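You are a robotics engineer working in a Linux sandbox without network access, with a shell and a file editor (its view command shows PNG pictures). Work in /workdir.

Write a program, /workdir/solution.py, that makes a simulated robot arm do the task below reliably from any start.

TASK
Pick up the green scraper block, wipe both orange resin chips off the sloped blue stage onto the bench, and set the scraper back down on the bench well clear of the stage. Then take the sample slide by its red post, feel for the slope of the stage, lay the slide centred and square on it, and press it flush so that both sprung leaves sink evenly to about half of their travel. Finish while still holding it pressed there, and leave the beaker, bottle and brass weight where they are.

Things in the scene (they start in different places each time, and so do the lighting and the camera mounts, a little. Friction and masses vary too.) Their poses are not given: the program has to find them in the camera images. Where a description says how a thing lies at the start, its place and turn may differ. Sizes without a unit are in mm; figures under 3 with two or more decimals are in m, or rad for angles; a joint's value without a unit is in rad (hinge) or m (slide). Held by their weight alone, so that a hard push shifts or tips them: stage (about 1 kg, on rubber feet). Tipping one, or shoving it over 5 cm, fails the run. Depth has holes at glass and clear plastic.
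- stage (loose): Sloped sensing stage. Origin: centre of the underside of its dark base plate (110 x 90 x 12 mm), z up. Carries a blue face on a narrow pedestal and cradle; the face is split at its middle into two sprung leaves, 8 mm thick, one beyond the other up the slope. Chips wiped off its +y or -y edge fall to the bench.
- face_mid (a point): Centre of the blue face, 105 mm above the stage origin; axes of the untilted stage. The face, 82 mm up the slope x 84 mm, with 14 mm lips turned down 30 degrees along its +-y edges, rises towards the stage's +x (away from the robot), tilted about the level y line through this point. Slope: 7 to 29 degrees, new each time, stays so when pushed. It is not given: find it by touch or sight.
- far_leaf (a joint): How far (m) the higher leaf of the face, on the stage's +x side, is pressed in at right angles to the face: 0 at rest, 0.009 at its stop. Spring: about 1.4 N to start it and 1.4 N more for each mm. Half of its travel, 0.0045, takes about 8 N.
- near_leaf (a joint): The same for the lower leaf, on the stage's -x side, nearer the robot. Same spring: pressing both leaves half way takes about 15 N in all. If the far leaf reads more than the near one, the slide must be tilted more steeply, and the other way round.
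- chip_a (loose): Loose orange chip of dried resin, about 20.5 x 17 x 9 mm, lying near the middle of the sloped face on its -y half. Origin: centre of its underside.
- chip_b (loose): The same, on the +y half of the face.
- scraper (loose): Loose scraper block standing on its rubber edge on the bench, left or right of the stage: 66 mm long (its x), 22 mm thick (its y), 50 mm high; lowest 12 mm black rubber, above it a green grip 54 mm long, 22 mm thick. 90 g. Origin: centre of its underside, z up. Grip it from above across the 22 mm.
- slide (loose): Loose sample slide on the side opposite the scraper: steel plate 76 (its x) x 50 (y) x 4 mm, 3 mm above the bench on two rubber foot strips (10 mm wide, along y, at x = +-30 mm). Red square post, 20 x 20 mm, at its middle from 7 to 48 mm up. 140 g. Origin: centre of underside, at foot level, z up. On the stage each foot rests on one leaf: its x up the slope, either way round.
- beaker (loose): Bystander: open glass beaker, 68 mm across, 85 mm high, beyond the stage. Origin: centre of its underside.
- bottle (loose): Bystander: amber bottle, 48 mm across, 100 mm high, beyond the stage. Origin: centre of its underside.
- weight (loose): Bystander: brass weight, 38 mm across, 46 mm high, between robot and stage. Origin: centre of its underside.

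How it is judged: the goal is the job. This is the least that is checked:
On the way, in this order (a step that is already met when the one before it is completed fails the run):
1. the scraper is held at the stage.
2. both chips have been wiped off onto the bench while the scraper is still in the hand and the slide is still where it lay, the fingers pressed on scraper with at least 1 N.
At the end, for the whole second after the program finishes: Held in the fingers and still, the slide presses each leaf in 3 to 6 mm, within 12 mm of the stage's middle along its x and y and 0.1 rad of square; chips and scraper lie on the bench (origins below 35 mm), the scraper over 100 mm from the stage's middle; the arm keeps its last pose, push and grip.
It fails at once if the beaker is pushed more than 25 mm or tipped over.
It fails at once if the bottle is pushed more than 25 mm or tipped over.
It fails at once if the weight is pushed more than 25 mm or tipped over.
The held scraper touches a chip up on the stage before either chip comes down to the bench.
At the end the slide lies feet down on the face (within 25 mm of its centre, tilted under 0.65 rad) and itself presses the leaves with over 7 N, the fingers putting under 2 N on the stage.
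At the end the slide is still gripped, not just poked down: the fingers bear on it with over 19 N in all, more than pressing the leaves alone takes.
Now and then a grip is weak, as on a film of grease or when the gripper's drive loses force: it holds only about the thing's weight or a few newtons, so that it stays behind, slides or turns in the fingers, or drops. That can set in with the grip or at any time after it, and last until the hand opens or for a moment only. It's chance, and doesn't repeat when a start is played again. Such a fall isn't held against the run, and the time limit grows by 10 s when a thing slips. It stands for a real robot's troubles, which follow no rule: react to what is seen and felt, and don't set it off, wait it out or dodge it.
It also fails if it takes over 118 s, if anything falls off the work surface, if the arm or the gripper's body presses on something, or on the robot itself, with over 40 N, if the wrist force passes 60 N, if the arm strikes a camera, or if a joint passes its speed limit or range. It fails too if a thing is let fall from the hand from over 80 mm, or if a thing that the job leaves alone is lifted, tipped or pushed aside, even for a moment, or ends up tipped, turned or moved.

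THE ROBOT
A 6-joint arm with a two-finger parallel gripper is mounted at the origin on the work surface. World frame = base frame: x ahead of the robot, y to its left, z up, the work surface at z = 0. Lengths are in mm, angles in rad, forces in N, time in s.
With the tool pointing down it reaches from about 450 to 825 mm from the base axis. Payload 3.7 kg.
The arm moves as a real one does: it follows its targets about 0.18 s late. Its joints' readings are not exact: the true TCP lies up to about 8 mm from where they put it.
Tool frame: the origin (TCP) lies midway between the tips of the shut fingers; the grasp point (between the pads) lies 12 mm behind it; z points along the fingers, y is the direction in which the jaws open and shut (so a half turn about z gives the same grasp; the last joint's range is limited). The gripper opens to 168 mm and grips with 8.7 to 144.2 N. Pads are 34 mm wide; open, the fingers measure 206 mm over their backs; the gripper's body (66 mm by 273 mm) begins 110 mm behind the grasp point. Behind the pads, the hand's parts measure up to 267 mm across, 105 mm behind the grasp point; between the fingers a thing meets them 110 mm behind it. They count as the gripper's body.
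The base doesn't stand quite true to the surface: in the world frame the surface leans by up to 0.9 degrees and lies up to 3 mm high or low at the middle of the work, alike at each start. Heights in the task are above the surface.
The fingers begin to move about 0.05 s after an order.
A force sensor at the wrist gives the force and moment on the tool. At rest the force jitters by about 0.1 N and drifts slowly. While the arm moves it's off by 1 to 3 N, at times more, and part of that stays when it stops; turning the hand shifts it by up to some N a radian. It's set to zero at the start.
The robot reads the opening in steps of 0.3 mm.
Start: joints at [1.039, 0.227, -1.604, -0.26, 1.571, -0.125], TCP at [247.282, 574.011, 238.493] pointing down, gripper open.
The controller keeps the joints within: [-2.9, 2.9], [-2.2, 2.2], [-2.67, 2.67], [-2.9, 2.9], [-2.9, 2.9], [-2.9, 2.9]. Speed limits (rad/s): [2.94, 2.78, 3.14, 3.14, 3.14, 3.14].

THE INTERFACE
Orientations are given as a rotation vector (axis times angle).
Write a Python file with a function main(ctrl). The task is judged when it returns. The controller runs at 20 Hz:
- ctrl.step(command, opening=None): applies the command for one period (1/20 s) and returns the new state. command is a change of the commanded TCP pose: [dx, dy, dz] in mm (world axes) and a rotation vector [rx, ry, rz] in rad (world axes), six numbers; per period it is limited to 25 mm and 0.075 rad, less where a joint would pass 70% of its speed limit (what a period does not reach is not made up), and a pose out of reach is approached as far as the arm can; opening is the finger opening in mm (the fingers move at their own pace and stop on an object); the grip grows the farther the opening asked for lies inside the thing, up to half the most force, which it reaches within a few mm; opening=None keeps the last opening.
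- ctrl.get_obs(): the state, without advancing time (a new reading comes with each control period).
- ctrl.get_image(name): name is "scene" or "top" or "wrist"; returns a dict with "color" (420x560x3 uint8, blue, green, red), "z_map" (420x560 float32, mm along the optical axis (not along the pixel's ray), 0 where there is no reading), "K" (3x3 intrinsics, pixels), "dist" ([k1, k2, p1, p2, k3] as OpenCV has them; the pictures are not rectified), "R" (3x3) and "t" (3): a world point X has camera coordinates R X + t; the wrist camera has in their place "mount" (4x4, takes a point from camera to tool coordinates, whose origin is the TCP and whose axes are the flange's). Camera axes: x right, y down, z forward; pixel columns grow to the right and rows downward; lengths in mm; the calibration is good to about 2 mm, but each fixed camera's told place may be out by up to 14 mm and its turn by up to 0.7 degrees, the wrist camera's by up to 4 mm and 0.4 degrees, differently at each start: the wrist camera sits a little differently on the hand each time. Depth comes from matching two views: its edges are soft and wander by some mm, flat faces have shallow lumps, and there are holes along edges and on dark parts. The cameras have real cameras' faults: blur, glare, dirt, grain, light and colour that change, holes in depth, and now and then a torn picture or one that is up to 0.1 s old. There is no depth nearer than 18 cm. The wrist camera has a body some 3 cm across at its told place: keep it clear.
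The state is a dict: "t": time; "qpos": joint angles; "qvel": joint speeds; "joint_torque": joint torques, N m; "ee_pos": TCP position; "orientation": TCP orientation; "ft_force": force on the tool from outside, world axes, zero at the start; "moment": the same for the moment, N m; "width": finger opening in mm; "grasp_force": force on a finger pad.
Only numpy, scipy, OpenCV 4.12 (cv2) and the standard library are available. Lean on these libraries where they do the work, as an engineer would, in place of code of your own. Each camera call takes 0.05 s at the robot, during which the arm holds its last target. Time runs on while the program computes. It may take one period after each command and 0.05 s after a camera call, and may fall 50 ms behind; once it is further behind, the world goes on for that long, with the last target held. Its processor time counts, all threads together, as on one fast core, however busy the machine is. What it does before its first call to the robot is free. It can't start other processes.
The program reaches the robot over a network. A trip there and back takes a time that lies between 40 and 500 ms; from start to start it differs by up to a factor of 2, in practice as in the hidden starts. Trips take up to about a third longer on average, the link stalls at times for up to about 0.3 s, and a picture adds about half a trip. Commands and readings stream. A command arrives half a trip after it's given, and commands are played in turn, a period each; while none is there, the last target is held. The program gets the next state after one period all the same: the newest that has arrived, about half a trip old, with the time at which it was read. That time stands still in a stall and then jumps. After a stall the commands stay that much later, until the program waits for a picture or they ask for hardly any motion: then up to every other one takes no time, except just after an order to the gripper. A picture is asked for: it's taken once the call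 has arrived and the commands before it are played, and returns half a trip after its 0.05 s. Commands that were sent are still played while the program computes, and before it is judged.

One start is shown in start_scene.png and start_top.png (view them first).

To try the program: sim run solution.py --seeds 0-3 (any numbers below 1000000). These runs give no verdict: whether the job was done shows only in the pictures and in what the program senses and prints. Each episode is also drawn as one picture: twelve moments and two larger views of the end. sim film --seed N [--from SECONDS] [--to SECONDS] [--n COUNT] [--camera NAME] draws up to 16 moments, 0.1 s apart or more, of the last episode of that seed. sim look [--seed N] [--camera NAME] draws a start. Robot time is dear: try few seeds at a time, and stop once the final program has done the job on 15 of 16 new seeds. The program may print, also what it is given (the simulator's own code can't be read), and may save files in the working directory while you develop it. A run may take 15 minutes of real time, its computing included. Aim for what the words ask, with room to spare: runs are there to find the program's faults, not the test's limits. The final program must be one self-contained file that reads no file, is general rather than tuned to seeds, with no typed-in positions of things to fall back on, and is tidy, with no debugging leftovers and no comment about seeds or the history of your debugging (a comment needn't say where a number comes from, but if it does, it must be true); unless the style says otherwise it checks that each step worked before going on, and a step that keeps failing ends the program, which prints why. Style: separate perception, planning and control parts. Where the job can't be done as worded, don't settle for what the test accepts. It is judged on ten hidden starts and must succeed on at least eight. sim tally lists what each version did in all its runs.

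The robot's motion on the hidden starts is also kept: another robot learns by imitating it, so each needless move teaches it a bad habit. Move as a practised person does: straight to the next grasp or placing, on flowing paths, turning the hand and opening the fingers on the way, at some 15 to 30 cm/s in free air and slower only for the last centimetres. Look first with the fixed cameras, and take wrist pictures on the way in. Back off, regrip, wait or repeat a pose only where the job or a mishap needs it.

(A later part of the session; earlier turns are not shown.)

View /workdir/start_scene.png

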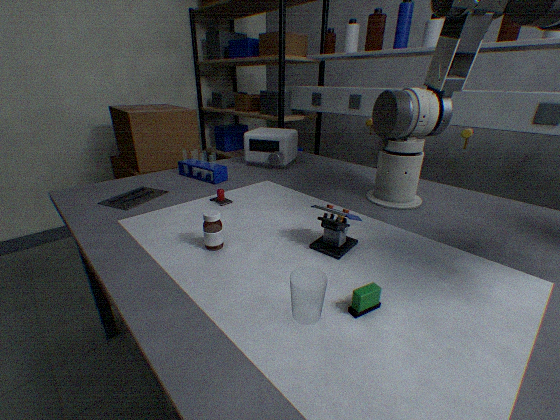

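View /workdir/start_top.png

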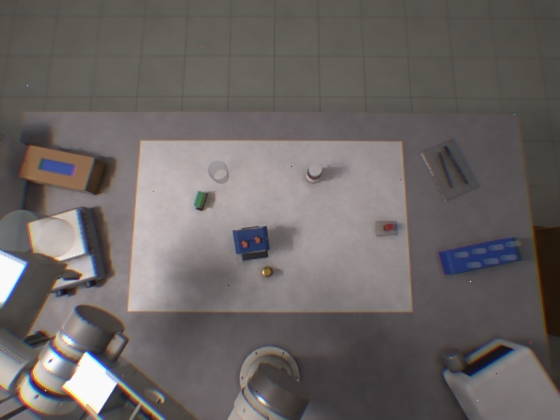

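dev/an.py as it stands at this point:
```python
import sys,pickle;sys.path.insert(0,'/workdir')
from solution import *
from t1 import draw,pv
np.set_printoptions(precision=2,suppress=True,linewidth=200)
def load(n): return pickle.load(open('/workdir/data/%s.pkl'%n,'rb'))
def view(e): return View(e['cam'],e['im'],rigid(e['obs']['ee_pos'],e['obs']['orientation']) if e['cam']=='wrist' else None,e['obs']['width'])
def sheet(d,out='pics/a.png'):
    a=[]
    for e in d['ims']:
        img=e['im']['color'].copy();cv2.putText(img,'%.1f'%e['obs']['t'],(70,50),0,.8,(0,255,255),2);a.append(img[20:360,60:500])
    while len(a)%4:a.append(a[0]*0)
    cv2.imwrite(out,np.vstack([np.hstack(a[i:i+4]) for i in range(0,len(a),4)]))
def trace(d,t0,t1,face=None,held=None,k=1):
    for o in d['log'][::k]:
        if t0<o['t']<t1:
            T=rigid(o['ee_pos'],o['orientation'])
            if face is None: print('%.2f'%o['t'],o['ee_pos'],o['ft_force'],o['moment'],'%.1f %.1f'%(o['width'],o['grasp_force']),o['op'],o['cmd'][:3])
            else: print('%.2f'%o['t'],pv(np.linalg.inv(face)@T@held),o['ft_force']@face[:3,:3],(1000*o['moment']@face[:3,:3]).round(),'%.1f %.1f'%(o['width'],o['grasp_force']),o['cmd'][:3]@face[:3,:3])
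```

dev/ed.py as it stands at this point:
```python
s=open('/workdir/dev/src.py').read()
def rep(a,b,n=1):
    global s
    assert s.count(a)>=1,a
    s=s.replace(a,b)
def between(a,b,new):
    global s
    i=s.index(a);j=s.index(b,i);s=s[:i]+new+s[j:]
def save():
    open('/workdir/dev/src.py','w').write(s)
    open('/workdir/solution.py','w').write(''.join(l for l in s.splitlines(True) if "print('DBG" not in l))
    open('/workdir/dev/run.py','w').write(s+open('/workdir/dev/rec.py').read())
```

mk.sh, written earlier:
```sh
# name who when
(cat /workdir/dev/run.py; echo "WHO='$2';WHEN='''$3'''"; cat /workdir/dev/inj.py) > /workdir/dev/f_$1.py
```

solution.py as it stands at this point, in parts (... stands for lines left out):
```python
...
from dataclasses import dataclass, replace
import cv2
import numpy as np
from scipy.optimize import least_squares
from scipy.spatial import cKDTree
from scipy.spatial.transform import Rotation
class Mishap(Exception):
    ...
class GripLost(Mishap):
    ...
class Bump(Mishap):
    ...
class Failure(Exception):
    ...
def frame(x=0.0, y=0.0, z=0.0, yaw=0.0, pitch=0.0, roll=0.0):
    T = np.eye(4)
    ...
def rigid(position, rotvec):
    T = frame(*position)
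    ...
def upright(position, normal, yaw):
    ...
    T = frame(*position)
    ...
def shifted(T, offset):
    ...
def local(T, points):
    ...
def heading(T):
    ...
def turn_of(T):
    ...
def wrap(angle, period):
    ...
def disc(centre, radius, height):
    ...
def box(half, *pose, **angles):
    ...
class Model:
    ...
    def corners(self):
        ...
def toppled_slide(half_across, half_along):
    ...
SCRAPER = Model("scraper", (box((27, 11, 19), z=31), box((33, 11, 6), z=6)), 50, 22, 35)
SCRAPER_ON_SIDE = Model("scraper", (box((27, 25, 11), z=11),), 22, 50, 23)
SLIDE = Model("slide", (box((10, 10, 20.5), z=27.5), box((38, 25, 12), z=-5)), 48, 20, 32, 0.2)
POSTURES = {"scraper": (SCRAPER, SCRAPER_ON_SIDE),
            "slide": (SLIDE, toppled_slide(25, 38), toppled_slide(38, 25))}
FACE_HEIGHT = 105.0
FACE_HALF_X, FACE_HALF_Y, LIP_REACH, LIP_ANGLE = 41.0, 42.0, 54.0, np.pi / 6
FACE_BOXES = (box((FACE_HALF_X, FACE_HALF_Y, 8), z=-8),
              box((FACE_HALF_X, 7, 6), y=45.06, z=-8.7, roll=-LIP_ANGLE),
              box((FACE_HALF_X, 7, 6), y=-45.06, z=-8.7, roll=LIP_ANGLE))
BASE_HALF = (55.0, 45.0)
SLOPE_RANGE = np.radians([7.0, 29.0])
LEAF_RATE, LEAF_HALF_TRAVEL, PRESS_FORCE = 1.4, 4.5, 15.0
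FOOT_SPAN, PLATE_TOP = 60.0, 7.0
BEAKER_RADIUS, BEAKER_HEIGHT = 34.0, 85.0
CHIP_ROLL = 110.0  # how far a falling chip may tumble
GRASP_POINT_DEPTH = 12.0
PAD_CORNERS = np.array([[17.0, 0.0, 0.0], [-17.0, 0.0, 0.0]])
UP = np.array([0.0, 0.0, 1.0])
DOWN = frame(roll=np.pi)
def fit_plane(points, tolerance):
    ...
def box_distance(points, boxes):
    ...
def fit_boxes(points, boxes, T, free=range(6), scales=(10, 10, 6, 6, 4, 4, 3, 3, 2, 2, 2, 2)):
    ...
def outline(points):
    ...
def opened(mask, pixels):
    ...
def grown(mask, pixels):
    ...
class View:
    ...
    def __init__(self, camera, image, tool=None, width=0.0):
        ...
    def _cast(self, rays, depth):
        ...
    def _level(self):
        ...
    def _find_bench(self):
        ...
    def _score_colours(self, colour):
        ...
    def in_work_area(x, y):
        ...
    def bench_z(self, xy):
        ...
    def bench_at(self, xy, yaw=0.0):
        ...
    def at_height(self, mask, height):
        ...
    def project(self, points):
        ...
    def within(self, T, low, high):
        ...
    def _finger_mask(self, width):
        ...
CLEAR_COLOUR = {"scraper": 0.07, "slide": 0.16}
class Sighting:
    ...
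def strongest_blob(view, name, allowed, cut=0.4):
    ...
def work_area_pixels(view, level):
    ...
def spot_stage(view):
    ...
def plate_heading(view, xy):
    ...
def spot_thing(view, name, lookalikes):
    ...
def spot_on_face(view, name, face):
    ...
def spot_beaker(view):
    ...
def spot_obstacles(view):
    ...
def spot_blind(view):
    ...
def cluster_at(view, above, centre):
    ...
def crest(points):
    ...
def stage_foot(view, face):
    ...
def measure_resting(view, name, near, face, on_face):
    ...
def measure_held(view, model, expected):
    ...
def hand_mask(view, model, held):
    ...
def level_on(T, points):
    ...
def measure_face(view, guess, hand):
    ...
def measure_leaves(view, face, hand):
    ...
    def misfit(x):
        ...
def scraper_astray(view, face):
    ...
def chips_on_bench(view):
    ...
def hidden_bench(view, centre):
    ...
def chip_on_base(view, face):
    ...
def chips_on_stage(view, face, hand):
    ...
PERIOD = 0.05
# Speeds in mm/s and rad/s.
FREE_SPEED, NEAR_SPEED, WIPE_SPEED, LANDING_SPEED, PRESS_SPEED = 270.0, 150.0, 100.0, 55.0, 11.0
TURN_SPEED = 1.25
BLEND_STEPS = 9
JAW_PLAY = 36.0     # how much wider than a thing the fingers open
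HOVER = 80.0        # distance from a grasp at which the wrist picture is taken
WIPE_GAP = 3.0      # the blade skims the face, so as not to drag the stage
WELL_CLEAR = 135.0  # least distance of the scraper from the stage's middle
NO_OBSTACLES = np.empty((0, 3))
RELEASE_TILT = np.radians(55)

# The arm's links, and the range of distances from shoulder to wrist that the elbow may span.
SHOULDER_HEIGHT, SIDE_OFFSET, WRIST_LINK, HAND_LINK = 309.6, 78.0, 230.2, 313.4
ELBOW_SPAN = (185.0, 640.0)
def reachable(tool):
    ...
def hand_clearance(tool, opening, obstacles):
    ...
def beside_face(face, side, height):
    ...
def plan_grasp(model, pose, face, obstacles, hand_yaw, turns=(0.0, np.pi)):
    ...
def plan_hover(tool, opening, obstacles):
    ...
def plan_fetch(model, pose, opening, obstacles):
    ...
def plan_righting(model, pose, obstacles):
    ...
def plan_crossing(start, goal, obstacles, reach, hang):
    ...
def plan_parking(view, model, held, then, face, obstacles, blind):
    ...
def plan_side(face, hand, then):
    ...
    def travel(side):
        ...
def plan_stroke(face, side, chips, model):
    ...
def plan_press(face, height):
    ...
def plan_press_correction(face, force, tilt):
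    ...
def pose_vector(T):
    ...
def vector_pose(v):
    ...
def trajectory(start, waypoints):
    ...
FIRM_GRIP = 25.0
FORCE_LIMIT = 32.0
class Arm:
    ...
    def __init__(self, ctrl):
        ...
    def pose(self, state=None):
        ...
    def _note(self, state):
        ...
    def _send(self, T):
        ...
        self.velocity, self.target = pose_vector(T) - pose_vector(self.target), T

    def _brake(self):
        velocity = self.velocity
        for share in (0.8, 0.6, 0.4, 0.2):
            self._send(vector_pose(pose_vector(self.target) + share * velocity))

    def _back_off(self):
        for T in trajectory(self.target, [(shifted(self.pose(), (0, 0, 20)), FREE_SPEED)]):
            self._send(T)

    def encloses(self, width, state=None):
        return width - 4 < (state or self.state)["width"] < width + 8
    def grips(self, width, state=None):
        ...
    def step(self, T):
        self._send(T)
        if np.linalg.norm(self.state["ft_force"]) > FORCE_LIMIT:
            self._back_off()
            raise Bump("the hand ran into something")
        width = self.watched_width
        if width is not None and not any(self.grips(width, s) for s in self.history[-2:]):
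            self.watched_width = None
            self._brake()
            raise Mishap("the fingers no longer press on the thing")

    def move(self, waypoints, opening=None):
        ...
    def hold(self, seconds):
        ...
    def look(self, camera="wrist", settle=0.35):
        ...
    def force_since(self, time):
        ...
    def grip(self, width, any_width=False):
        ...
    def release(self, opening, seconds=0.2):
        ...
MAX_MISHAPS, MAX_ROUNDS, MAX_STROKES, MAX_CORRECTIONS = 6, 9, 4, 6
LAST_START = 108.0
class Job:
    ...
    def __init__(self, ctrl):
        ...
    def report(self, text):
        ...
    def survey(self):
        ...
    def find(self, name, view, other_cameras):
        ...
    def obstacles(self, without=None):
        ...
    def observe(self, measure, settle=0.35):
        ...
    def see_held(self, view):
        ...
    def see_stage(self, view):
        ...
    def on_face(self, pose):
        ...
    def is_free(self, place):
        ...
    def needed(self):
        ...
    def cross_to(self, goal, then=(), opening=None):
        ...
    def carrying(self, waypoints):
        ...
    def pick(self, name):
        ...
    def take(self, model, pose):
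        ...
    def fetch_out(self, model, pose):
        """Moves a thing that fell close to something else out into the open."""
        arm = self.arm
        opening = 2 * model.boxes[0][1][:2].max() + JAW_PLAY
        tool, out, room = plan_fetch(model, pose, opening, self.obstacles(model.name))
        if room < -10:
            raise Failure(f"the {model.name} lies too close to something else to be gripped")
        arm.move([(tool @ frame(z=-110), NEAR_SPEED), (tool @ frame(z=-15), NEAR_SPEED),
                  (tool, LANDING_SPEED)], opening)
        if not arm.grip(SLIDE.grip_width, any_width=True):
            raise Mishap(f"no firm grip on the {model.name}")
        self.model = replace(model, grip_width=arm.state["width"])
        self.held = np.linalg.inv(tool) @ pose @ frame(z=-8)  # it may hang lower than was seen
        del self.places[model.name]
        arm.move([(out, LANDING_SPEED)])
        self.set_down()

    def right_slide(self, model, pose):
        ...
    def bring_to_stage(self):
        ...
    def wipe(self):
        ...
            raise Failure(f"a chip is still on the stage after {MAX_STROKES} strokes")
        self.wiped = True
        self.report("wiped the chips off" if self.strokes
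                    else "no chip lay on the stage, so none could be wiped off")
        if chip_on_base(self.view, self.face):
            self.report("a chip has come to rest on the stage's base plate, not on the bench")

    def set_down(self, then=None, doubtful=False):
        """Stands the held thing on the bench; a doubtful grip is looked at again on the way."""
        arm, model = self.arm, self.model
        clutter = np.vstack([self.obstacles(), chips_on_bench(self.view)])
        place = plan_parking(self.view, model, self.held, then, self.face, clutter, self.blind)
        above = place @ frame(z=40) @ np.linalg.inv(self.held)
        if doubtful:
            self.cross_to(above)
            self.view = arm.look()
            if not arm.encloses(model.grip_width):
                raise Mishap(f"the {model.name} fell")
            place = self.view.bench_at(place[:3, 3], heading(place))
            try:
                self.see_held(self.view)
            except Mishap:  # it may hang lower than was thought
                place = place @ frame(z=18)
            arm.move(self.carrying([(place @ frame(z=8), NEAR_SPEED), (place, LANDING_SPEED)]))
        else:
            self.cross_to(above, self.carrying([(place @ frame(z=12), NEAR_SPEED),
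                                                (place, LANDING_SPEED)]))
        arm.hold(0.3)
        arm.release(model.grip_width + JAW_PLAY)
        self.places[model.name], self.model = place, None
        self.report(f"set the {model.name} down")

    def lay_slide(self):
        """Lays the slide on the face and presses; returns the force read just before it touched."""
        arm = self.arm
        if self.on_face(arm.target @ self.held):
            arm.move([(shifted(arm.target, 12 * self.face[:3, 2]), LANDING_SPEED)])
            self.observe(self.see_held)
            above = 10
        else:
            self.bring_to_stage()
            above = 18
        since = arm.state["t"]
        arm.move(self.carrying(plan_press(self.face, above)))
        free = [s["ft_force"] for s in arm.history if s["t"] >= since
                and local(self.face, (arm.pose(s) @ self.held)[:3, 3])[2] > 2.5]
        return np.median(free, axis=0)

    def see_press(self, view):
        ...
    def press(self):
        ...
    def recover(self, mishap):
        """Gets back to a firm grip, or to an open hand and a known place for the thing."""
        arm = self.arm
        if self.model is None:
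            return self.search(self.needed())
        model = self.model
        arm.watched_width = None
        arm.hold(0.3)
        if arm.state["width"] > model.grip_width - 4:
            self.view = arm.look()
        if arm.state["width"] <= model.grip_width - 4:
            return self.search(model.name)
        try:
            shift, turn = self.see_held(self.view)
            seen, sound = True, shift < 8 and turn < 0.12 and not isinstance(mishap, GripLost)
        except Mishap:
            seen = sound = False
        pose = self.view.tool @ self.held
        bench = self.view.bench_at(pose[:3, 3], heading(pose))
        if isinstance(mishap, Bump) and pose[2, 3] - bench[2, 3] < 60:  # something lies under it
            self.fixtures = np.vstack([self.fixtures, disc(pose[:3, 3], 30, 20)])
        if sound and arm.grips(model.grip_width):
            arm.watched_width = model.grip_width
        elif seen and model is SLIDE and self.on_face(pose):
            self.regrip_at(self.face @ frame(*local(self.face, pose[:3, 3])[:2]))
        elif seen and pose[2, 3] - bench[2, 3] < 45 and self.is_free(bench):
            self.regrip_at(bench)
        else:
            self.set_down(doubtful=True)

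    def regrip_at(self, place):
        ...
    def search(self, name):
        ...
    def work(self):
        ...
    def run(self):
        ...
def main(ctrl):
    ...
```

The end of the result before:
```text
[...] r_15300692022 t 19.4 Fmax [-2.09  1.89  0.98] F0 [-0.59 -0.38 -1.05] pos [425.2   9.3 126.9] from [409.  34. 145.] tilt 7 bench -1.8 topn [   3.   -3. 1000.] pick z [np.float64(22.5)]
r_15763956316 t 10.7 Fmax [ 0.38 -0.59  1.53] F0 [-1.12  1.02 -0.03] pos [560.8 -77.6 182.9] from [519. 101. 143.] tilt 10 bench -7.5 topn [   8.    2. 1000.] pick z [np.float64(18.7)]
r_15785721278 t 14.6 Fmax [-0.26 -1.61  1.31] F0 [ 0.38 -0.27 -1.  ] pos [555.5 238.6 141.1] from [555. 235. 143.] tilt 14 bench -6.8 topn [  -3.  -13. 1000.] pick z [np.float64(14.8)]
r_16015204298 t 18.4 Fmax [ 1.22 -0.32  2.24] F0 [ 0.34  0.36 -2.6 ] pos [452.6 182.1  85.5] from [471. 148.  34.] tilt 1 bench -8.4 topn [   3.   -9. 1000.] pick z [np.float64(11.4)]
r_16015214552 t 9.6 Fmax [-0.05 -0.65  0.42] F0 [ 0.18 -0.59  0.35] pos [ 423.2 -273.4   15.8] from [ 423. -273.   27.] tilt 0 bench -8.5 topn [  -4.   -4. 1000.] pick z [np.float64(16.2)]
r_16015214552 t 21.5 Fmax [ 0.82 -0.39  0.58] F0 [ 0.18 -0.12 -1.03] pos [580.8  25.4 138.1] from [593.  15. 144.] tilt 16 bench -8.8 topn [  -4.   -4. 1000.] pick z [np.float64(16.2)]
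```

```bash
cd /workdir/dev; python3 - <<'E'
from an import *
for n,a,b in (('r_16015204298',14.8,16.6),('r_16015214552',20.9,23.2)):
    d=load(n);trace(d,a,b);print()
    for e in d['ims']:
        if e['cam']=='wrist':
            View._rays.clear();v=view(e); print('%.1f'%e['obs']['t'],e['model'],v.tool[:3,3].round(1),'bench %.1f'%v.bench_point[2], None if e['held'] is None else pv(e['held']))
E
```

```text
14.88 [475.84 146.63  40.83] [-1.9   1.69 -1.81] [0.05 0.13 0.  ] 21.8 72.1 13 [ 0.    0.   -0.13]
14.91 [474.49 146.95  37.19] [-1.5   1.37 -1.57] [ 0.04  0.1  -0.  ] 21.8 72.1 13 [ 0.    0.   -0.02]
14.95 [472.71 147.25  31.57] [-0.57  0.79 -1.57] [ 0.03  0.07 -0.  ] 21.8 72.1 13 [0. 0. 0.]
15.00 [471.22 147.36  25.79] [-0.19  0.45 -1.64] [-0.02  0.07 -0.  ] 21.8 72.1 13 [0. 0. 0.]
15.07 [470.18 147.42  19.45] [ 0.36  0.3  -2.13] [-0.02  0.04  0.  ] 21.8 72.1 13 [0. 0. 0.]
15.12 [470.08 147.47  16.76] [-0.21 -0.21 -2.  ] [-0.03  0.02 -0.  ] 21.8 72.1 13 [0. 0. 0.]
15.18 [470.27 147.55  15.1 ] [-0.07  0.49 -1.66] [-0.03  0.01  0.  ] 21.8 72.1 13 [0. 0. 0.]
15.23 [471.12 147.77  14.58] [-20.04  -3.01  35.09] [-1.07  6.09  0.02] 21.8 72.1 13 [0. 0. 0.]
15.28 [471.73 147.93  14.6 ] [-16.65  -3.33  29.62] [-1.13  5.51  0.01] 21.8 72.1 13 [ 0.   -0.    0.26]
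15.32 [471.95 148.    14.59] [-18.33  -3.8   31.74] [-1.25  5.94  0.02] 21.8 72.1 13 [ 0.   -0.02  1.09]
15.38 [472.12 148.04  14.59] [-18.26  -3.88  31.33] [-1.18  5.94  0.03] 21.8 72.1 13 [ 0.   -0.03  2.34]
15.43 [472.23 148.07  14.59] [-18.37  -3.83  31.72] [-1.13  6.04  0.02] 21.8 72.1 13 [ 0.01 -0.05  3.53]
15.48 [472.29 148.09  14.59] [-18.68  -3.73  31.68] [-1.11  6.08  0.03] 21.8 72.1 13 [ 0.01 -0.06  4.21]
15.50 [472.3  148.09  14.59] [-18.82  -3.54  31.87] [-1.12  6.15  0.02] 21.8 72.1 13 [ 0.01 -0.06  4.11]
15.55 [472.31 148.1   14.58] [-20.22  -3.99  34.02] [-1.23  6.58  0.02] 21.8 72.1 13 [ 0.01 -0.05  3.28]
15.63 [472.31 148.1   14.58] [-19.95  -4.21  33.87] [-1.27  6.47  0.03] 21.8 72.1 13 [ 0.   -0.03  2.02]
15.68 [472.23 148.08  14.64] [-9.11 -2.57 21.31] [-0.82  3.32  0.05] 21.8 72.1 13 [ 0.   -0.01  0.83]
15.72 [471.91 148.05  14.85] [3.17 0.76 2.22] [ 0.02 -0.46 -0.01] 21.8 72.1 13 [ 0.   -0.    0.16]
15.78 [470.76 147.89  15.19] [-0.06  0.48 -1.94] [-0.02  0.09 -0.  ] 21.8 72.1 13 [0. 0. 0.]
15.78 [470.76 147.89  15.19] [-0.06  0.48 -1.94] [-0.02  0.09 -0.  ] 21.8 72.1 13 [0. 0. 0.]
15.78 [470.76 147.89  15.19] [-0.06  0.48 -1.94] [-0.02  0.09 -0.  ] 21.8 72.1 13 [0. 0. 0.]
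15.86 [470.11 147.8   17.75] [ 0.16  0.75 -1.55] [-0.03  0.    0.  ] 21.8 72.1 13 [0. 0. 0.]
15.96 [470.05 147.79  23.33] [ 0.3   0.84 -1.57] [-0.04  0.05  0.  ] 21.8 72.1 13 [0. 0. 0.]
16.02 [471.05 147.93  28.5 ] [-0.41  0.72 -0.59] [-0.03  0.02  0.  ] 21.8 72.1 13 [0. 0. 0.]
16.55 [471.08 147.93  34.54] [ 0.57  0.3  -0.71] [-0.03  0.01 -0.  ] 21.8 72.1 13 [0.   0.   0.14]
16.59 [471.11 147.94  34.56] [ 0.67  0.38 -0.71] [-0.03  0.02  0.  ] 21.8 72.1 13 [0.   0.   0.66]

5.3 None [ 505.  -383.2  104.4] bench -12.2 None
10.1 scraper [ 616.7 -123.9  146.9] bench -11.0 [  -0.4    -0.3    23.9    -0.01   -0.09 -179.94]
13.3 scraper [607.7  74.4 137.3] bench -10.3 [ -1.6   -1.5   23.1   -1.37  -0.14 179.12]
16.5 scraper [471.  147.9  34.5] bench -8.4 [ -1.5   -1.2   23.1    0.19   0.3  179.25]
20.5 None [540.7 247.9  99.7] bench -8.2 [  -1.3    -1.5    23.1    -0.84    0.47 -179.59]
24.7 slide [593.5  75.4 134.1] bench -10.7 [   6.1     0.1    19.8     0.01   11.39 -179.98]
27.8 slide [625.9 -28.4 109.2] bench -10.7 [  4.2   -1.8   19.7   -0.47  10.83 179.45]
29.3 slide [626.1 -28.3 108.8] bench -10.7 [  4.1   -1.1   19.8   -0.35  10.88 179.38]
20.93 [521.4   75.58  96.57] [-0.94  0.78 -0.79] [-0.05  0.4   0.  ] 21.8 72.1 13 [ 0.    0.   -2.94]
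20.94 [519.9   76.81  95.44] [-1.17  1.25 -0.67] [-0.04  0.39  0.  ] 21.8 72.1 13 [ 0.    0.   -2.13]
20.94 [519.9   76.81  95.44] [-1.17  1.25 -0.67] [-0.04  0.39  0.  ] 21.8 72.1 13 [ 0.    0.   -1.46]
20.96 [516.91  79.25  93.21] [-0.48 -0.11 -1.34] [-0.04  0.39 -0.01] 21.8 72.1 13 [ 0.    0.   -0.91]
21.01 [508.2   86.51  86.82] [-0.81  0.87 -0.94] [-0.01  0.37  0.01] 21.8 72.1 13 [ 0.    0.   -0.46]
21.06 [500.01  93.52  80.6 ] [-0.    2.45 -1.76] [0.02 0.34 0.01] 21.8 72.1 13 [ 0.    0.   -0.17]
21.07 [497.44  95.75  78.53] [-0.27  2.37 -0.8 ] [0.04 0.34 0.02] 21.8 72.1 13 [ 0.    0.   -0.03]
21.07 [497.44  95.75  78.53] [-0.27  2.37 -0.8 ] [0.04 0.34 0.02] 21.8 72.1 13 [0. 0. 0.]
21.32 [472.82 115.08  44.03] [-0.01  1.1  -1.53] [0.07 0.19 0.01] 21.8 72.1 13 [0. 0. 0.]
21.38 [470.82 115.92  37.47] [-0.42  0.77 -1.81] [0.04 0.16 0.01] 21.8 72.1 13 [0. 0. 0.]
21.41 [469.84 116.2   33.52] [-0.39  0.88 -2.01] [0.02 0.15 0.01] 21.8 72.1 13 [0. 0. 0.]
21.43 [469.24 116.3   30.83] [-0.15  0.11 -1.36] [0.01 0.11 0.01] 21.8 72.1 13 [0. 0. 0.]
21.48 [468.18 116.35  26.23] [-0.52  0.82 -2.65] [ 0.    0.13 -0.01] 21.8 72.1 13 [0. 0. 0.]
21.53 [467.51 116.28  23.21] [-0.66  0.04 -3.06] [-0.02  0.14  0.  ] 21.8 72.1 58.0 [0. 0. 0.]
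21.63 [468.76 116.36  22.2 ] [-0.31 -0.3  -1.27] [-0.03  0.1   0.  ] 21.8 72.1 58.0 [0. 0. 0.]
21.68 [469.93 116.45  22.37] [ 0.17 -0.06 -0.87] [-0.01  0.06  0.01] 21.8 72.1 58.0 [0. 0. 0.]
21.73 [470.45 116.48  22.02] [-0.09  0.   -0.54] [-0.01  0.05 -0.  ] 21.8 72.1 58.0 [0. 0. 0.]
21.73 [470.45 116.48  22.02] [-0.09  0.   -0.54] [-0.01  0.05 -0.  ] 21.8 72.1 56.0 [0.   0.   0.14]
21.73 [470.45 116.48  22.02] [-0.09  0.   -0.54] [-0.01  0.05 -0.  ] 21.8 72.1 56.0 [0.   0.   0.66]
21.77 [470.47 116.48  21.04] [-0.03 -0.32 -0.82] [-0.02  0.08 -0.  ] 21.8 72.1 56.0 [0.   0.   1.64]
21.82 [470.13 116.46  19.87] [-0.48 -0.22 -1.45] [-0.02  0.11  0.  ] 21.8 72.1 56.0 [0. 0. 3.]
21.88 [470.02 116.48  19.16] [-17.23   0.52  29.94] [-0.11  4.71 -0.01] 21.8 72.1 56.0 [0.  0.  4.5]
22.03 [470.15 116.44  19.03] [-2.29  0.26 -1.19] [-0.02  0.33  0.  ] 23.6 0.0 56.0 [0.01 0.01 0.22]
22.07 [470.09 116.42  18.89] [-0.34  0.39 -0.35] [0.03 0.09 0.01] 27.0 0.0 56.0 [0.03 0.02 0.79]
22.12 [469.92 116.41  18.61] [-0.23  0.07 -0.46] [-0.03  0.12  0.01] 33.8 0.0 56.0 [0.05 0.04 1.5 ]
22.17 [469.78 116.4   18.38] [ 0.06  0.43 -0.63] [-0.01  0.11  0.01] 41.1 0.0 56.0 [0.08 0.06 2.07]
22.23 [469.67 116.39  18.19] [-0.16  0.43 -0.66] [-0.02  0.1   0.  ] 50.0 0.0 56.0 [0.08 0.07 2.28]
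22.27 [469.63 116.39  18.13] [ 0.06  0.35 -0.73] [-0.02  0.1  -0.  ] 54.0 0.0 56.0 [0.08 0.06 2.07]
22.32 [469.59 116.38  18.12] [ 0.26  0.31 -0.09] [-0.01  0.04  0.01] 55.3 0.0 56.0 [0.05 0.04 1.5 ]
22.35 [469.41 116.37  18.07] [-0.01  0.26 -0.79] [-0.01  0.06  0.01] 55.6 0.0 56.0 [0.03 0.02 0.79]
22.38 [468.97 116.34  18.05] [-0.15  0.39 -1.23] [-0.01  0.07 -0.  ] 55.9 0.0 56.0 [0.01 0.01 0.22]
22.43 [468.14 116.26  18.6 ] [-0.17  0.58 -1.68] [-0.02  0.07  0.01] 55.9 0.0 56.0 [0. 0. 0.]
22.48 [467.67 116.2   20.41] [ 0.09 -0.19 -2.21] [-0.02  0.16  0.  ] 55.9 0.0 56.0 [0. 0. 0.]
22.58 [469.76 116.32  26.85] [0.61 0.02 0.05] [-0.01  0.05  0.  ] 55.9 0.0 56.0 [0. 0. 0.]
22.63 [470.46 116.36  29.17] [0.94 0.4  0.65] [-0.01  0.04  0.01] 55.9 0.0 56.0 [0. 0. 0.]
22.66 [470.51 116.37  29.97] [0.58 0.6  0.48] [-0.01  0.05  0.01] 55.9 0.0 56.0 [0. 0. 0.]
22.69 [470.35 116.36  30.83] [0.55 0.35 0.27] [-0.02  0.07  0.01] 55.9 0.0 56.0 [0. 0. 0.]

5.3 None [ 433.2 -277.   104.5] bench -6.7 None
8.8 scraper [ 423.2 -273.4   27.3] bench -8.5 [  -0.3    -0.2    23.7    -0.     -0.07 -179.95]
10.7 None [ 423.7 -273.9   27.7] bench -8.2 [ -6.    -1.1   36.1    1.04   0.37 178.82]
14.7 scraper [ 597.4 -205.1  143.7] bench -8.6 [  -0.3    -0.3    23.6    -0.     -0.06 -179.95]
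16.2 scraper [ 628.5 -196.   154.9] bench -9.3 [ -0.8   -2.9   26.5   -2.02  -2.41 178.28]
19.6 scraper [593.1  15.3 143.6] bench -8.8 [ -0.4   -2.7   26.6    0.73  -2.15 179.19]
23.5 None [469.9 116.5  39. ] bench -6.9 [ -0.6   -3.4   26.6   -2.39  -1.65 179.03]
27.5 None [513.1 284.9  99.4] bench -6.2 [ -0.6   -3.4   26.6   -2.39  -1.65 179.03]
32.4 slide [582.6  19.3 140.2] bench -8.8 [  6.6    0.6   20.3   -0.02  11.44 179.93]
35.5 slide [616.9 -84.8 111.4] bench -8.8 [  6.5   -3.2   19.6   -0.29  11.37 178.87]
37.4 slide [617.1 -84.8 110.6] bench -8.8 [  6.6   -2.1   19.6   -0.76  11.43 178.63]
```

```bash
cd /workdir/dev; python3 - <<'E'
from ed import *
between('''    def set_down(self''','''    def lay_slide(self''','''    def set_down(self, then=None):
        """Stands the held thing on the bench, whose height is measured on the way down."""
        arm, model = self.arm, self.model
        clutter = np.vstack([self.obstacles(), chips_on_bench(self.view)])
        place = plan_parking(self.view, model, self.held, then, self.face, clutter, self.blind)
        self.cross_to(place @ frame(z=40) @ np.linalg.inv(self.held))
        arm.hold(0.3)
        try:
            self.observe(self.see_held)
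            gap = SET_GAP
        except Mishap:  # it may hang lower than was thought
            gap = 18.0
        if not arm.may_hold(model.grip_width):
            raise Mishap(f"the {model.name} fell")
        place = self.view.bench_at(place[:3, 3], heading(place))
        arm.move(self.carrying([(place @ frame(z=gap + 8), NEAR_SPEED),
                                (place @ frame(z=gap), LANDING_SPEED)]))
        arm.hold(0.3)
        self.places[model.name], self.model = place, None
        arm.release(model.grip_width + JAW_PLAY)
        self.report(f"set the {model.name} down")

''')
rep("self.set_down(doubtful=True)","self.set_down()")
rep("self.regrip_at(bench)","self.regrip_at(bench @ frame(z=SET_GAP))")
rep("self.held = np.linalg.inv(tool) @ pose @ frame(z=-8)  # it may hang lower than was seen","self.held = np.linalg.inv(tool) @ pose")
rep('''WELL_CLEAR = 135.0 ''','''SET_GAP = 1.0       # a thing is let go this far above the bench, as the arm is stiff
WELL_CLEAR = 135.0 ''')
rep('''        if arm.state["width"] > model.grip_width - 4:
            self.view = arm.look()
        if arm.state["width"] <= model.grip_width - 4:
''','''        if arm.may_hold(model.grip_width):
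            self.view = arm.look()
        if not arm.may_hold(model.grip_width):
''')
between('''    def _back_off(self):''','''        width = self.watched_width''','''    def _strained(self):
        return np.linalg.norm(self.state["ft_force"]) > FORCE_LIMIT

    def _back_off(self):
        for T in trajectory(self.target, [(shifted(self.pose(), (0, 0, 20)), FREE_SPEED)]):
            self._send(T)
        deadline = self.state["t"] + 1.0
        while self._strained() and self.state["t"] < deadline:
            self._send(self.target)

    def may_hold(self, width):
        """Whether the fingers were told to shut on a thing and something keeps them apart."""
        return self.opening < width and self.state["width"] > width - 4

    def grips(self, width, state=None):
        state = state or self.state
        return width - 4 < state["width"] < width + 8 and state["grasp_force"] > FIRM_GRIP

    def step(self, T):
        self._send(T)
        if self._strained():
            self._back_off()
            raise Bump("the hand ran into something")
''')
save()
E
grep -n "encloses\|doubtful" src.py; awk 'length>100' ../solution.py; sed -n '/def _strained/,/def move/p' src.py; cat mk.sh; for x in a c d; do tail -22 f_$x.py | grep -n "if "; done; cd ..; sim run dev/run.py --seeds 201,202,105 | grep -v "DBG f\|DBG near"
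```

```text
    def _strained(self):
        return np.linalg.norm(self.state["ft_force"]) > FORCE_LIMIT

    def _back_off(self):
        for T in trajectory(self.target, [(shifted(self.pose(), (0, 0, 20)), FREE_SPEED)]):
            self._send(T)
        deadline = self.state["t"] + 1.0
        while self._strained() and self.state["t"] < deadline:
            self._send(self.target)

    def may_hold(self, width):
        """Whether the fingers were told to shut on a thing and something keeps them apart."""
        return self.opening < width and self.state["width"] > width - 4

    def grips(self, width, state=None):
        state = state or self.state
        return width - 4 < state["width"] < width + 8 and state["grasp_force"] > FIRM_GRIP

    def step(self, T):
        self._send(T)
        if self._strained():
            self._back_off()
            raise Bump("the hand ran into something")
        width = self.watched_width
        if width is not None and not any(self.grips(width, s) for s in self.history[-2:]):
            self.watched_width = None
            self._brake()
            raise Mishap("the fingers no longer press on the thing")

    def move(self, waypoints, opening=None):
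# name who when
(cat /workdir/dev/run.py; echo "WHO='$2';WHEN='''$3'''"; cat /workdir/dev/inj.py) > /workdir/dev/f_$1.py
17:    if not _S['done'] and j.model is not None and j.model.name==WHO:
19:        if eval(WHEN): _S['done']=True;_S['n']=7;print('INJECT',j.arm.state['t'],p.round())
20:    if _S['n']>0: _S['n']-=1; opening=26
17:    if not _S['done'] and j.model is not None and j.model.name==WHO:
19:        if eval(WHEN): _S['done']=True;_S['n']=7;print('INJECT',j.arm.state['t'],p.round())
20:    if _S['n']>0: _S['n']-=1; opening=26
17:    if not _S['done'] and j.model is not None and j.model.name==WHO:
19:        if eval(WHEN): _S['done']=True;_S['n']=7;print('INJECT',j.arm.state['t'],p.round())
20:    if _S['n']>0: _S['n']-=1; opening=26
seed 201: ran (27.52 s, 0.53 s of it while the program computed)
  peaks (forces smoothed over 0.04 s; joint_speed as a share of its limit): {'wrist_N': 14.36, 'joint_speed': 0.4}
  printed:
    [  7.4 s] gripped the scraper
    DBG held [-1.23, 0.8, 0.85, -0.32, 0.04, -0.98]
    DBG held [0.26, 0.42, -0.04, 0.4, -0.4, 0.9]
    [ 13.2 s] wiped the chips off
    DBG held [0.01, 0.2, 0.05, -0.21, -0.07, -0.32]
    [ 16.5 s] set the scraper down
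    [ 20.4 s] gripped the slide
    DBG held [-1.8, 1.88, -0.23, 0.1, 0.53, -0.64]
    DBG held [0.01, -0.54, -0.09, -0.28, 0.06, 0.12]
    DBG slide [0.03, -0.1, -4.77, -0.24, -0.11, 0.17] leaves 4.576261526091471 4.840128932481279
    [ 25.9 s] pressing with 14.4 N: far leaf in 4.6 mm, near leaf 4.8 mm, slide 0.1 mm off centre and 0.004 rad off square
    REC r_16152958796
seed 202: ran (39.87 s, 0.59 s of it while the program computed)
  peaks (forces smoothed over 0.04 s; joint_speed as a share of its limit): {'wrist_N': 17.85, 'joint_speed': 0.51}
  printed:
    [  7.5 s] gripped the scraper
    [  8.5 s] mishap: the fingers no longer press on the thing
    DBG held [-2.67, 2.03, -8.15, -0.59, 0.56, -0.76]
    DBG held [-0.62, -0.37, 0.12, 5.52, -0.0, -1.86]
    [ 12.4 s] set the scraper down
    [ 16.1 s] gripped the scraper
    DBG held [0.87, 2.29, 1.72, 0.86, 0.15, -1.85]
    DBG held [0.22, 0.86, 0.04, 0.26, -0.37, 1.25]
    [ 22.0 s] wiped the chips off
    DBG held [0.12, -0.45, 0.03, 0.05, -0.28, -0.72]
    [ 25.4 s] set the scraper down
    [ 30.1 s] gripped the slide
    DBG held [-0.71, 3.19, -0.09, 1.37, -0.21, -1.08]
    DBG held [-0.05, 0.12, 0.02, -1.96, 0.32, 0.05]
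    DBG slide [0.4, 0.1, -4.08, -1.93, 0.1, 0.05] leaves 4.1391349477261405 4.190678799457512
    DBG held [-0.03, -0.67, 0.02, 0.78, 0.05, -0.1]
    DBG slide [0.33, -0.53, -4.61, -1.15, 0.16, -0.04] leaves 4.7178599522893725 4.754278565735795
    [ 38.1 s] pressing with 14.3 N: far leaf in 4.7 mm, near leaf 4.8 mm, slide 0.6 mm off centre and 0.020 rad off square
    REC r_16152958792
seed 105: ran (41.84 s, 0.68 s of it while the program computed)
  peaks (forces smoothed over 0.04 s; joint_speed as a share of its limit): {'wrist_N': 13.66, 'joint_speed': 0.37}
  printed:
    [  6.9 s] gripped the scraper
    [  7.4 s] mishap: the fingers no longer press on the thing
    DBG held [0.22, -3.02, 0.95, 0.39, 0.03, -1.03]
    [ 11.5 s] gripped the scraper
    DBG held [0.66, -2.15, 0.07, 0.67, -1.09, 0.67]
    DBG held [-0.02, -0.56, -0.03, 0.4, -0.09, -0.47]
    [ 17.6 s] wiped the chips off
    DBG held [-0.07, 0.15, -0.03, -1.62, -0.04, -0.14]
    [ 20.7 s] set the scraper down
    [ 25.2 s] gripped the slide
    DBG held [-0.16, -0.94, 2.21, 0.11, -0.03, -0.36]
    DBG held [0.64, -0.84, 3.98, 0.04, -0.15, 0.25]
    DBG slide [-0.2, -0.42, -0.59, 0.03, -0.18, 0.29] leaves 0.4750348355864248 1.0483409138033333
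    [ 31.2 s] mishap: the slide gives way in the fingers
    DBG held [0.06, -0.28, 0.09, -0.11, -0.08, -0.22]
    [ 34.9 s] gripped the slide
    DBG held [0.11, -1.73, -0.08, -0.21, -0.08, -0.15]
    DBG held [-0.08, -0.79, 0.11, 0.43, 0.3, -0.15]
    DBG slide [0.68, -0.56, -3.45, 0.43, 0.07, -0.15] leaves 3.337304215056997 3.598338349276236
    DBG held [0.0, 0.11, -0.02, 0.22, -0.15, -0.02]
    DBG slide [0.61, -0.44, -4.46, 0.65, 0.1, -0.18] leaves 4.382925292136133 4.53578647216813
    [ 40.2 s] pressing with 15.2 N: far leaf in 4.4 mm, near leaf 4.5 mm, slide 0.8 mm off centre and 0.011 rad off square
    REC r_16152958806
seed 105 drawn, picture: /workdir/pics/film_54_105.png
seed 201 drawn, picture: /workdir/pics/film_54_201.png
seed 202 drawn, picture: /workdir/pics/film_54_202.png
3 run
```

```bash
cd /workdir/dev; python3 - <<'E'
from an import *
for n in ('r_16152958796','r_16152958792','r_16152958806'):
    L=load(n)['log']
    for i in range(1,len(L)):
        if L[i]['op']>L[i-1]['op']+20 and L[i-1]['op']<20:
            w=L[i-10:i+16]; F=np.array([o['ft_force'] for o in w])
            print(n,'%.1f'%L[i]['t'],'Fmax %.1f'%np.linalg.norm(F,axis=1).max(),'zmin %.1f'%min(o['ee_pos'][2] for o in w))
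E
grep -h "^WHO" f_a.py f_b.py f_c.py f_d.py
```

```text
r_16152958796 16.4 Fmax 2.8 zmin 16.0
r_16152958792 12.3 Fmax 2.6 zmin 23.6
r_16152958792 25.3 Fmax 2.7 zmin 16.3
r_16152958806 9.5 Fmax 1.7 zmin 15.7
r_16152958806 20.6 Fmax 2.2 zmin 18.0
r_16152958806 32.8 Fmax 4.1 zmin 110.4
WHO='scraper';WHEN='''p[1]*np.sign(j.places['slide'][1,3]-j.face[1,3])>62 and p[2]<15'''
WHO='scraper';WHEN='''abs(p[1])<10'''
WHO='slide';WHEN='''abs(p[1])<170'''
WHO='slide';WHEN='''abs(p[1])<104'''
```

```bash
cd /workdir; sh dev/mk.sh d slide "abs(p[1])<104"; sh dev/mk.sh a scraper "p[1]*np.sign(j.places['slide'][1,3]-j.face[1,3])>62 and p[2]<15"; sim run dev/f_d.py --seeds 18 | grep -v "DBG"; sim run dev/f_a.py --seeds 16 | grep -v DBG
```

```text
seed 18: ran (47.54 s, 0.66 s of it while the program computed)
  peaks (forces smoothed over 0.04 s; joint_speed as a share of its limit): {'wrist_N': 16.54, 'joint_speed': 0.66}
  printed:
    [  4.9 s] gripped the scraper
    [ 11.3 s] wiped the chips off
    [ 14.4 s] set the scraper down
    [ 18.9 s] gripped the slide
    INJECT 20.7833 [ -15. -104.   28.]
    [ 21.4 s] mishap: the fingers no longer press on the thing
    [ 33.5 s] set the slide down
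    [ 38.1 s] gripped the slide
    [ 45.9 s] pressing with 15.4 N: far leaf in 5.0 mm, near leaf 5.2 mm, slide 2.6 mm off centre and 0.011 rad off square
    REC r_16203473790
seed 18 drawn, picture: /workdir/pics/film_55_18.png
1 run
seed 16: ran (33.79 s, 0.63 s of it while the program computed)
  peaks (forces smoothed over 0.04 s; joint_speed as a share of its limit): {'wrist_N': 20.61, 'joint_speed': 0.45}
  printed:
    [  5.3 s] gripped the scraper
    INJECT 10.3333 [-12. -65.   4.]
    [ 11.1 s] mishap: the fingers no longer press on the thing
    [ 17.4 s] gripped the scraper
    [ 19.4 s] wiped the chips off
    [ 22.3 s] set the scraper down
    [ 26.5 s] gripped the slide
    [ 32.2 s] pressing with 15.4 N: far leaf in 4.7 mm, near leaf 5.0 mm, slide 0.6 mm off centre and 0.007 rad off square
    REC r_16242775026
seed 16 drawn, picture: /workdir/pics/film_56_16.png
1 run
```

```bash
cd /workdir; md5sum solution.py; sim run solution.py --seeds 300-303
```

```text
d7b368bc1f648c6fd1436f9e2fdef456  solution.py
seed 300: ran (29.5 s, 0.65 s of it while the program computed)
  peaks (forces smoothed over 0.04 s; joint_speed as a share of its limit): {'wrist_N': 12.92, 'joint_speed': 0.41}
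  printed:
    [  8.1 s] gripped the scraper
    [ 13.7 s] wiped the chips off
    [ 16.9 s] set the scraper down
    [ 21.4 s] gripped the slide
    [ 27.8 s] pressing with 14.3 N: far leaf in 4.4 mm, near leaf 4.6 mm, slide 0.8 mm off centre and 0.003 rad off square
seed 301: ran (37.98 s, 0.55 s of it while the program computed)
  peaks (forces smoothed over 0.04 s; joint_speed as a share of its limit): {'wrist_N': 14.77, 'joint_speed': 0.37}
  printed:
    [  6.9 s] gripped the scraper
    [ 12.7 s] wiped the chips off
    [ 15.9 s] set the scraper down
    [ 20.7 s] gripped the slide
    [ 26.5 s] mishap: the slide gives way in the fingers
    [ 30.5 s] gripped the slide
    [ 36.2 s] pressing with 14.8 N: far leaf in 5.2 mm, near leaf 5.3 mm, slide 1.2 mm off centre and 0.002 rad off square
seed 302: ran (29.94 s, 0.61 s of it while the program computed)
  peaks (forces smoothed over 0.04 s; joint_speed as a share of its limit): {'wrist_N': 13.75, 'joint_speed': 0.47}
  printed:
    [  7.5 s] gripped the scraper
    [ 13.6 s] wiped the chips off
    [ 17.0 s] set the scraper down
    [ 21.7 s] gripped the slide
    [ 28.2 s] pressing with 14.6 N: far leaf in 4.6 mm, near leaf 4.5 mm, slide 0.5 mm off centre and 0.006 rad off square
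seed 303: ran (28.57 s, 0.55 s of it while the program computed)
  peaks (forces smoothed over 0.04 s; joint_speed as a share of its limit): {'wrist_N': 13.02, 'joint_speed': 0.33}
  printed:
    [  7.3 s] gripped the scraper
    [ 13.0 s] wiped the chips off
    [ 16.4 s] set the scraper down
    [ 20.8 s] gripped the slide
    [ 26.9 s] pressing with 13.8 N: far leaf in 4.6 mm, near leaf 4.3 mm, slide 0.2 mm off centre and 0.001 rad off square
seed 300 drawn, picture: /workdir/pics/film_60_300.png
seed 301 drawn, picture: /workdir/pics/film_60_301.png
seed 302 drawn, picture: /workdir/pics/film_60_302.png
seed 303 drawn, picture: /workdir/pics/film_60_303.png
4 run
```

View /workdir/pics/film_60_301.png

```bash
cd /workdir; sim run solution.py --seeds 304-307
```

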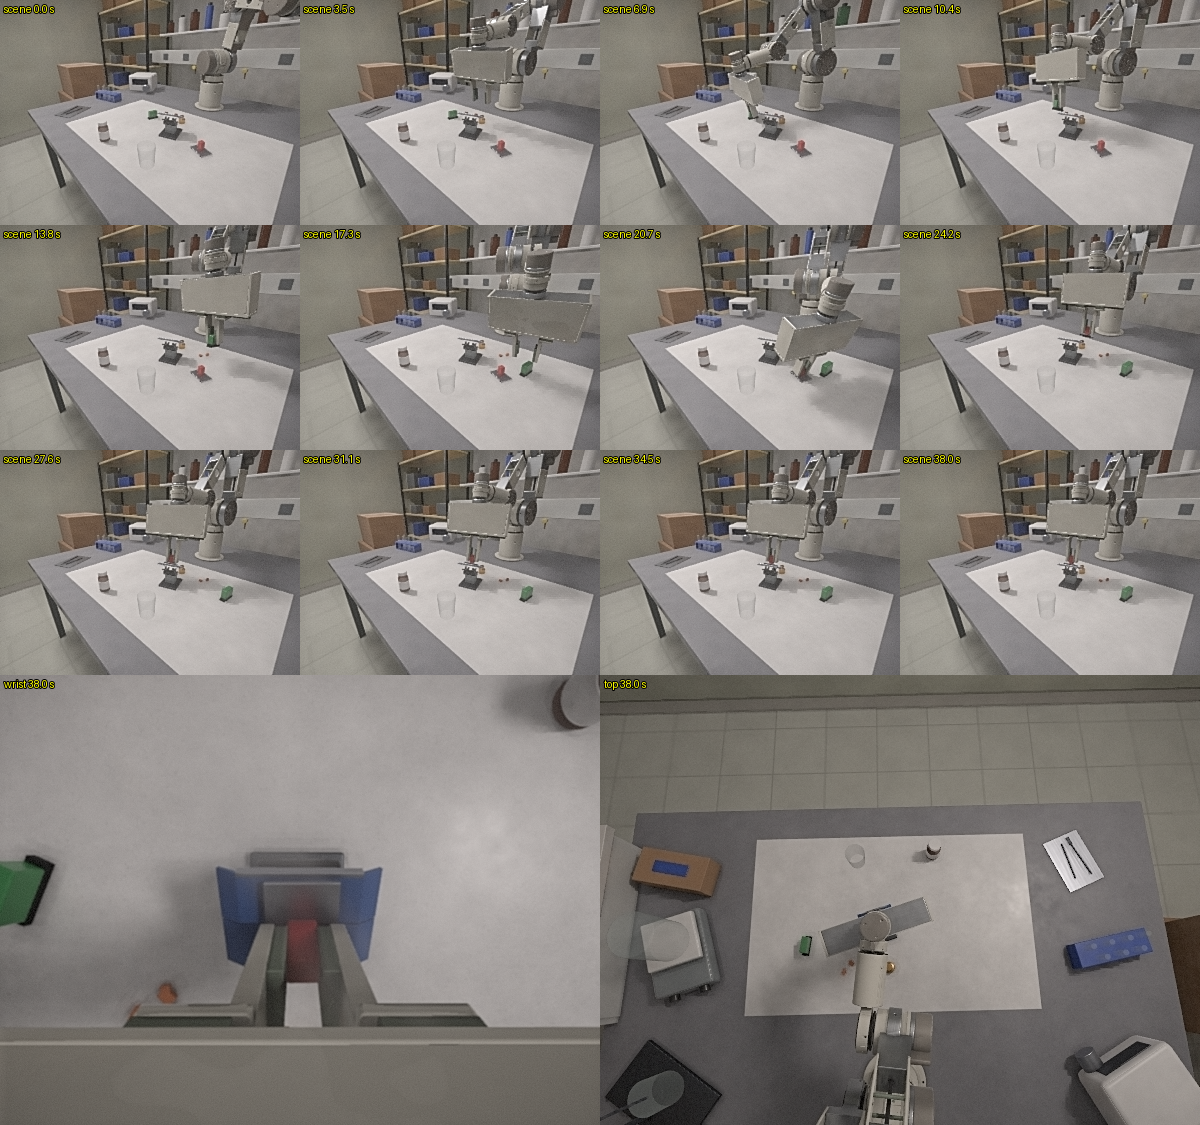

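```text
seed 304: ran (30.05 s, 0.38 s of it while the program computed)
  peaks (forces smoothed over 0.04 s; joint_speed as a share of its limit): {'wrist_N': 13.74, 'joint_speed': 0.43}
  printed:
    [  7.2 s] gripped the scraper
    [ 13.7 s] wiped the chips off
    [ 17.0 s] set the scraper down
    [ 21.0 s] gripped the slide
    [ 28.4 s] pressing with 14.9 N: far leaf in 4.7 mm, near leaf 4.7 mm, slide 1.8 mm off centre and 0.033 rad off square
seed 305: ran (25.17 s, 0.25 s of it while the program computed)
  peaks (forces smoothed over 0.04 s; joint_speed as a share of its limit): {'wrist_N': 13.99, 'joint_speed': 0.49}
  printed:
    [  5.3 s] gripped the scraper
    [ 10.6 s] wiped the chips off
    [ 13.8 s] set the scraper down
    [ 17.9 s] gripped the slide
    [ 23.6 s] pressing with 14.2 N: far leaf in 4.3 mm, near leaf 4.4 mm, slide 1.2 mm off centre and 0.010 rad off square
seed 306: ran (26.17 s, 0.24 s of it while the program computed)
  peaks (forces smoothed over 0.04 s; joint_speed as a share of its limit): {'wrist_N': 12.53, 'joint_speed': 0.44}
  printed:
    [  7.5 s] gripped the scraper
    [ 10.3 s] no chip lay on the stage, so none could be wiped off
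    [ 14.2 s] set the scraper down
    [ 18.7 s] gripped the slide
    [ 24.5 s] pressing with 14.1 N: far leaf in 4.4 mm, near leaf 4.7 mm, slide 1.7 mm off centre and 0.003 rad off square
seed 307: ran (29.26 s, 0.47 s of it while the program computed)
  peaks (forces smoothed over 0.04 s; joint_speed as a share of its limit): {'wrist_N': 13.95, 'joint_speed': 0.42}
  printed:
    [  7.0 s] gripped the scraper
    [ 12.8 s] wiped the chips off
    [ 16.0 s] set the scraper down
    [ 20.1 s] gripped the slide
    [ 27.7 s] pressing with 15.1 N: far leaf in 4.6 mm, near leaf 4.7 mm, slide 0.6 mm off centre and 0.012 rad off square
seed 304 drawn, picture: /workdir/pics/film_64_304.png
seed 305 drawn, picture: /workdir/pics/film_64_305.png
seed 306 drawn, picture: /workdir/pics/film_64_306.png
seed 307 drawn, picture: /workdir/pics/film_64_307.png
4 run
```

View /workdir/pics/film_64_306.png

```bash
cd /workdir; sim look --seed 306 --camera top; sim film --seed 306 --from 0 --to 10.5 --n 12 --camera top
```

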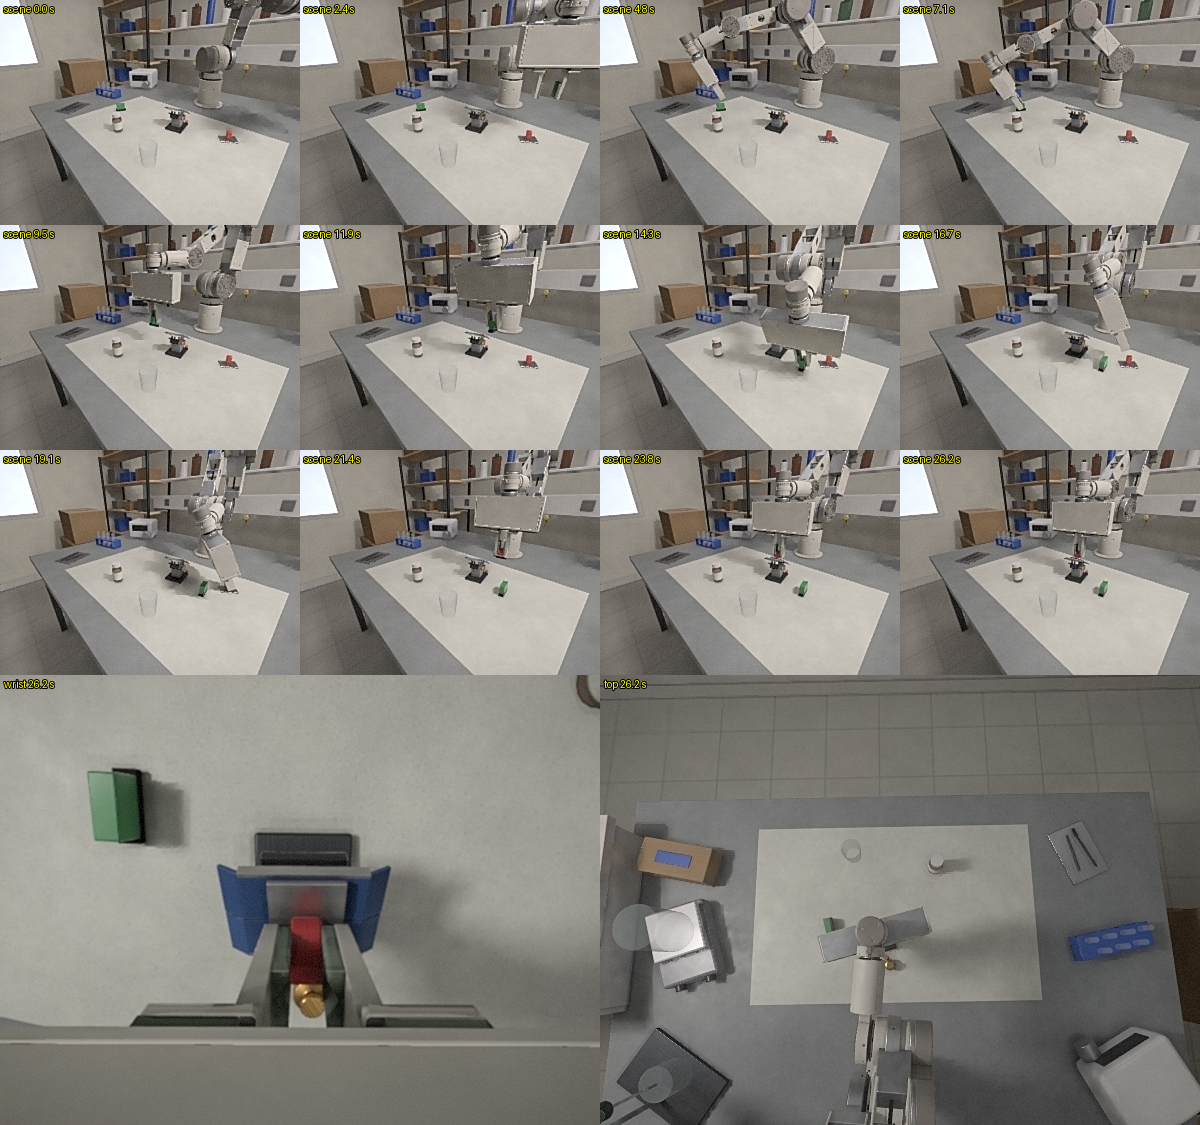

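```text
picture: /workdir/pics/look_4.png
picture: /workdir/pics/part_3_306.png
```

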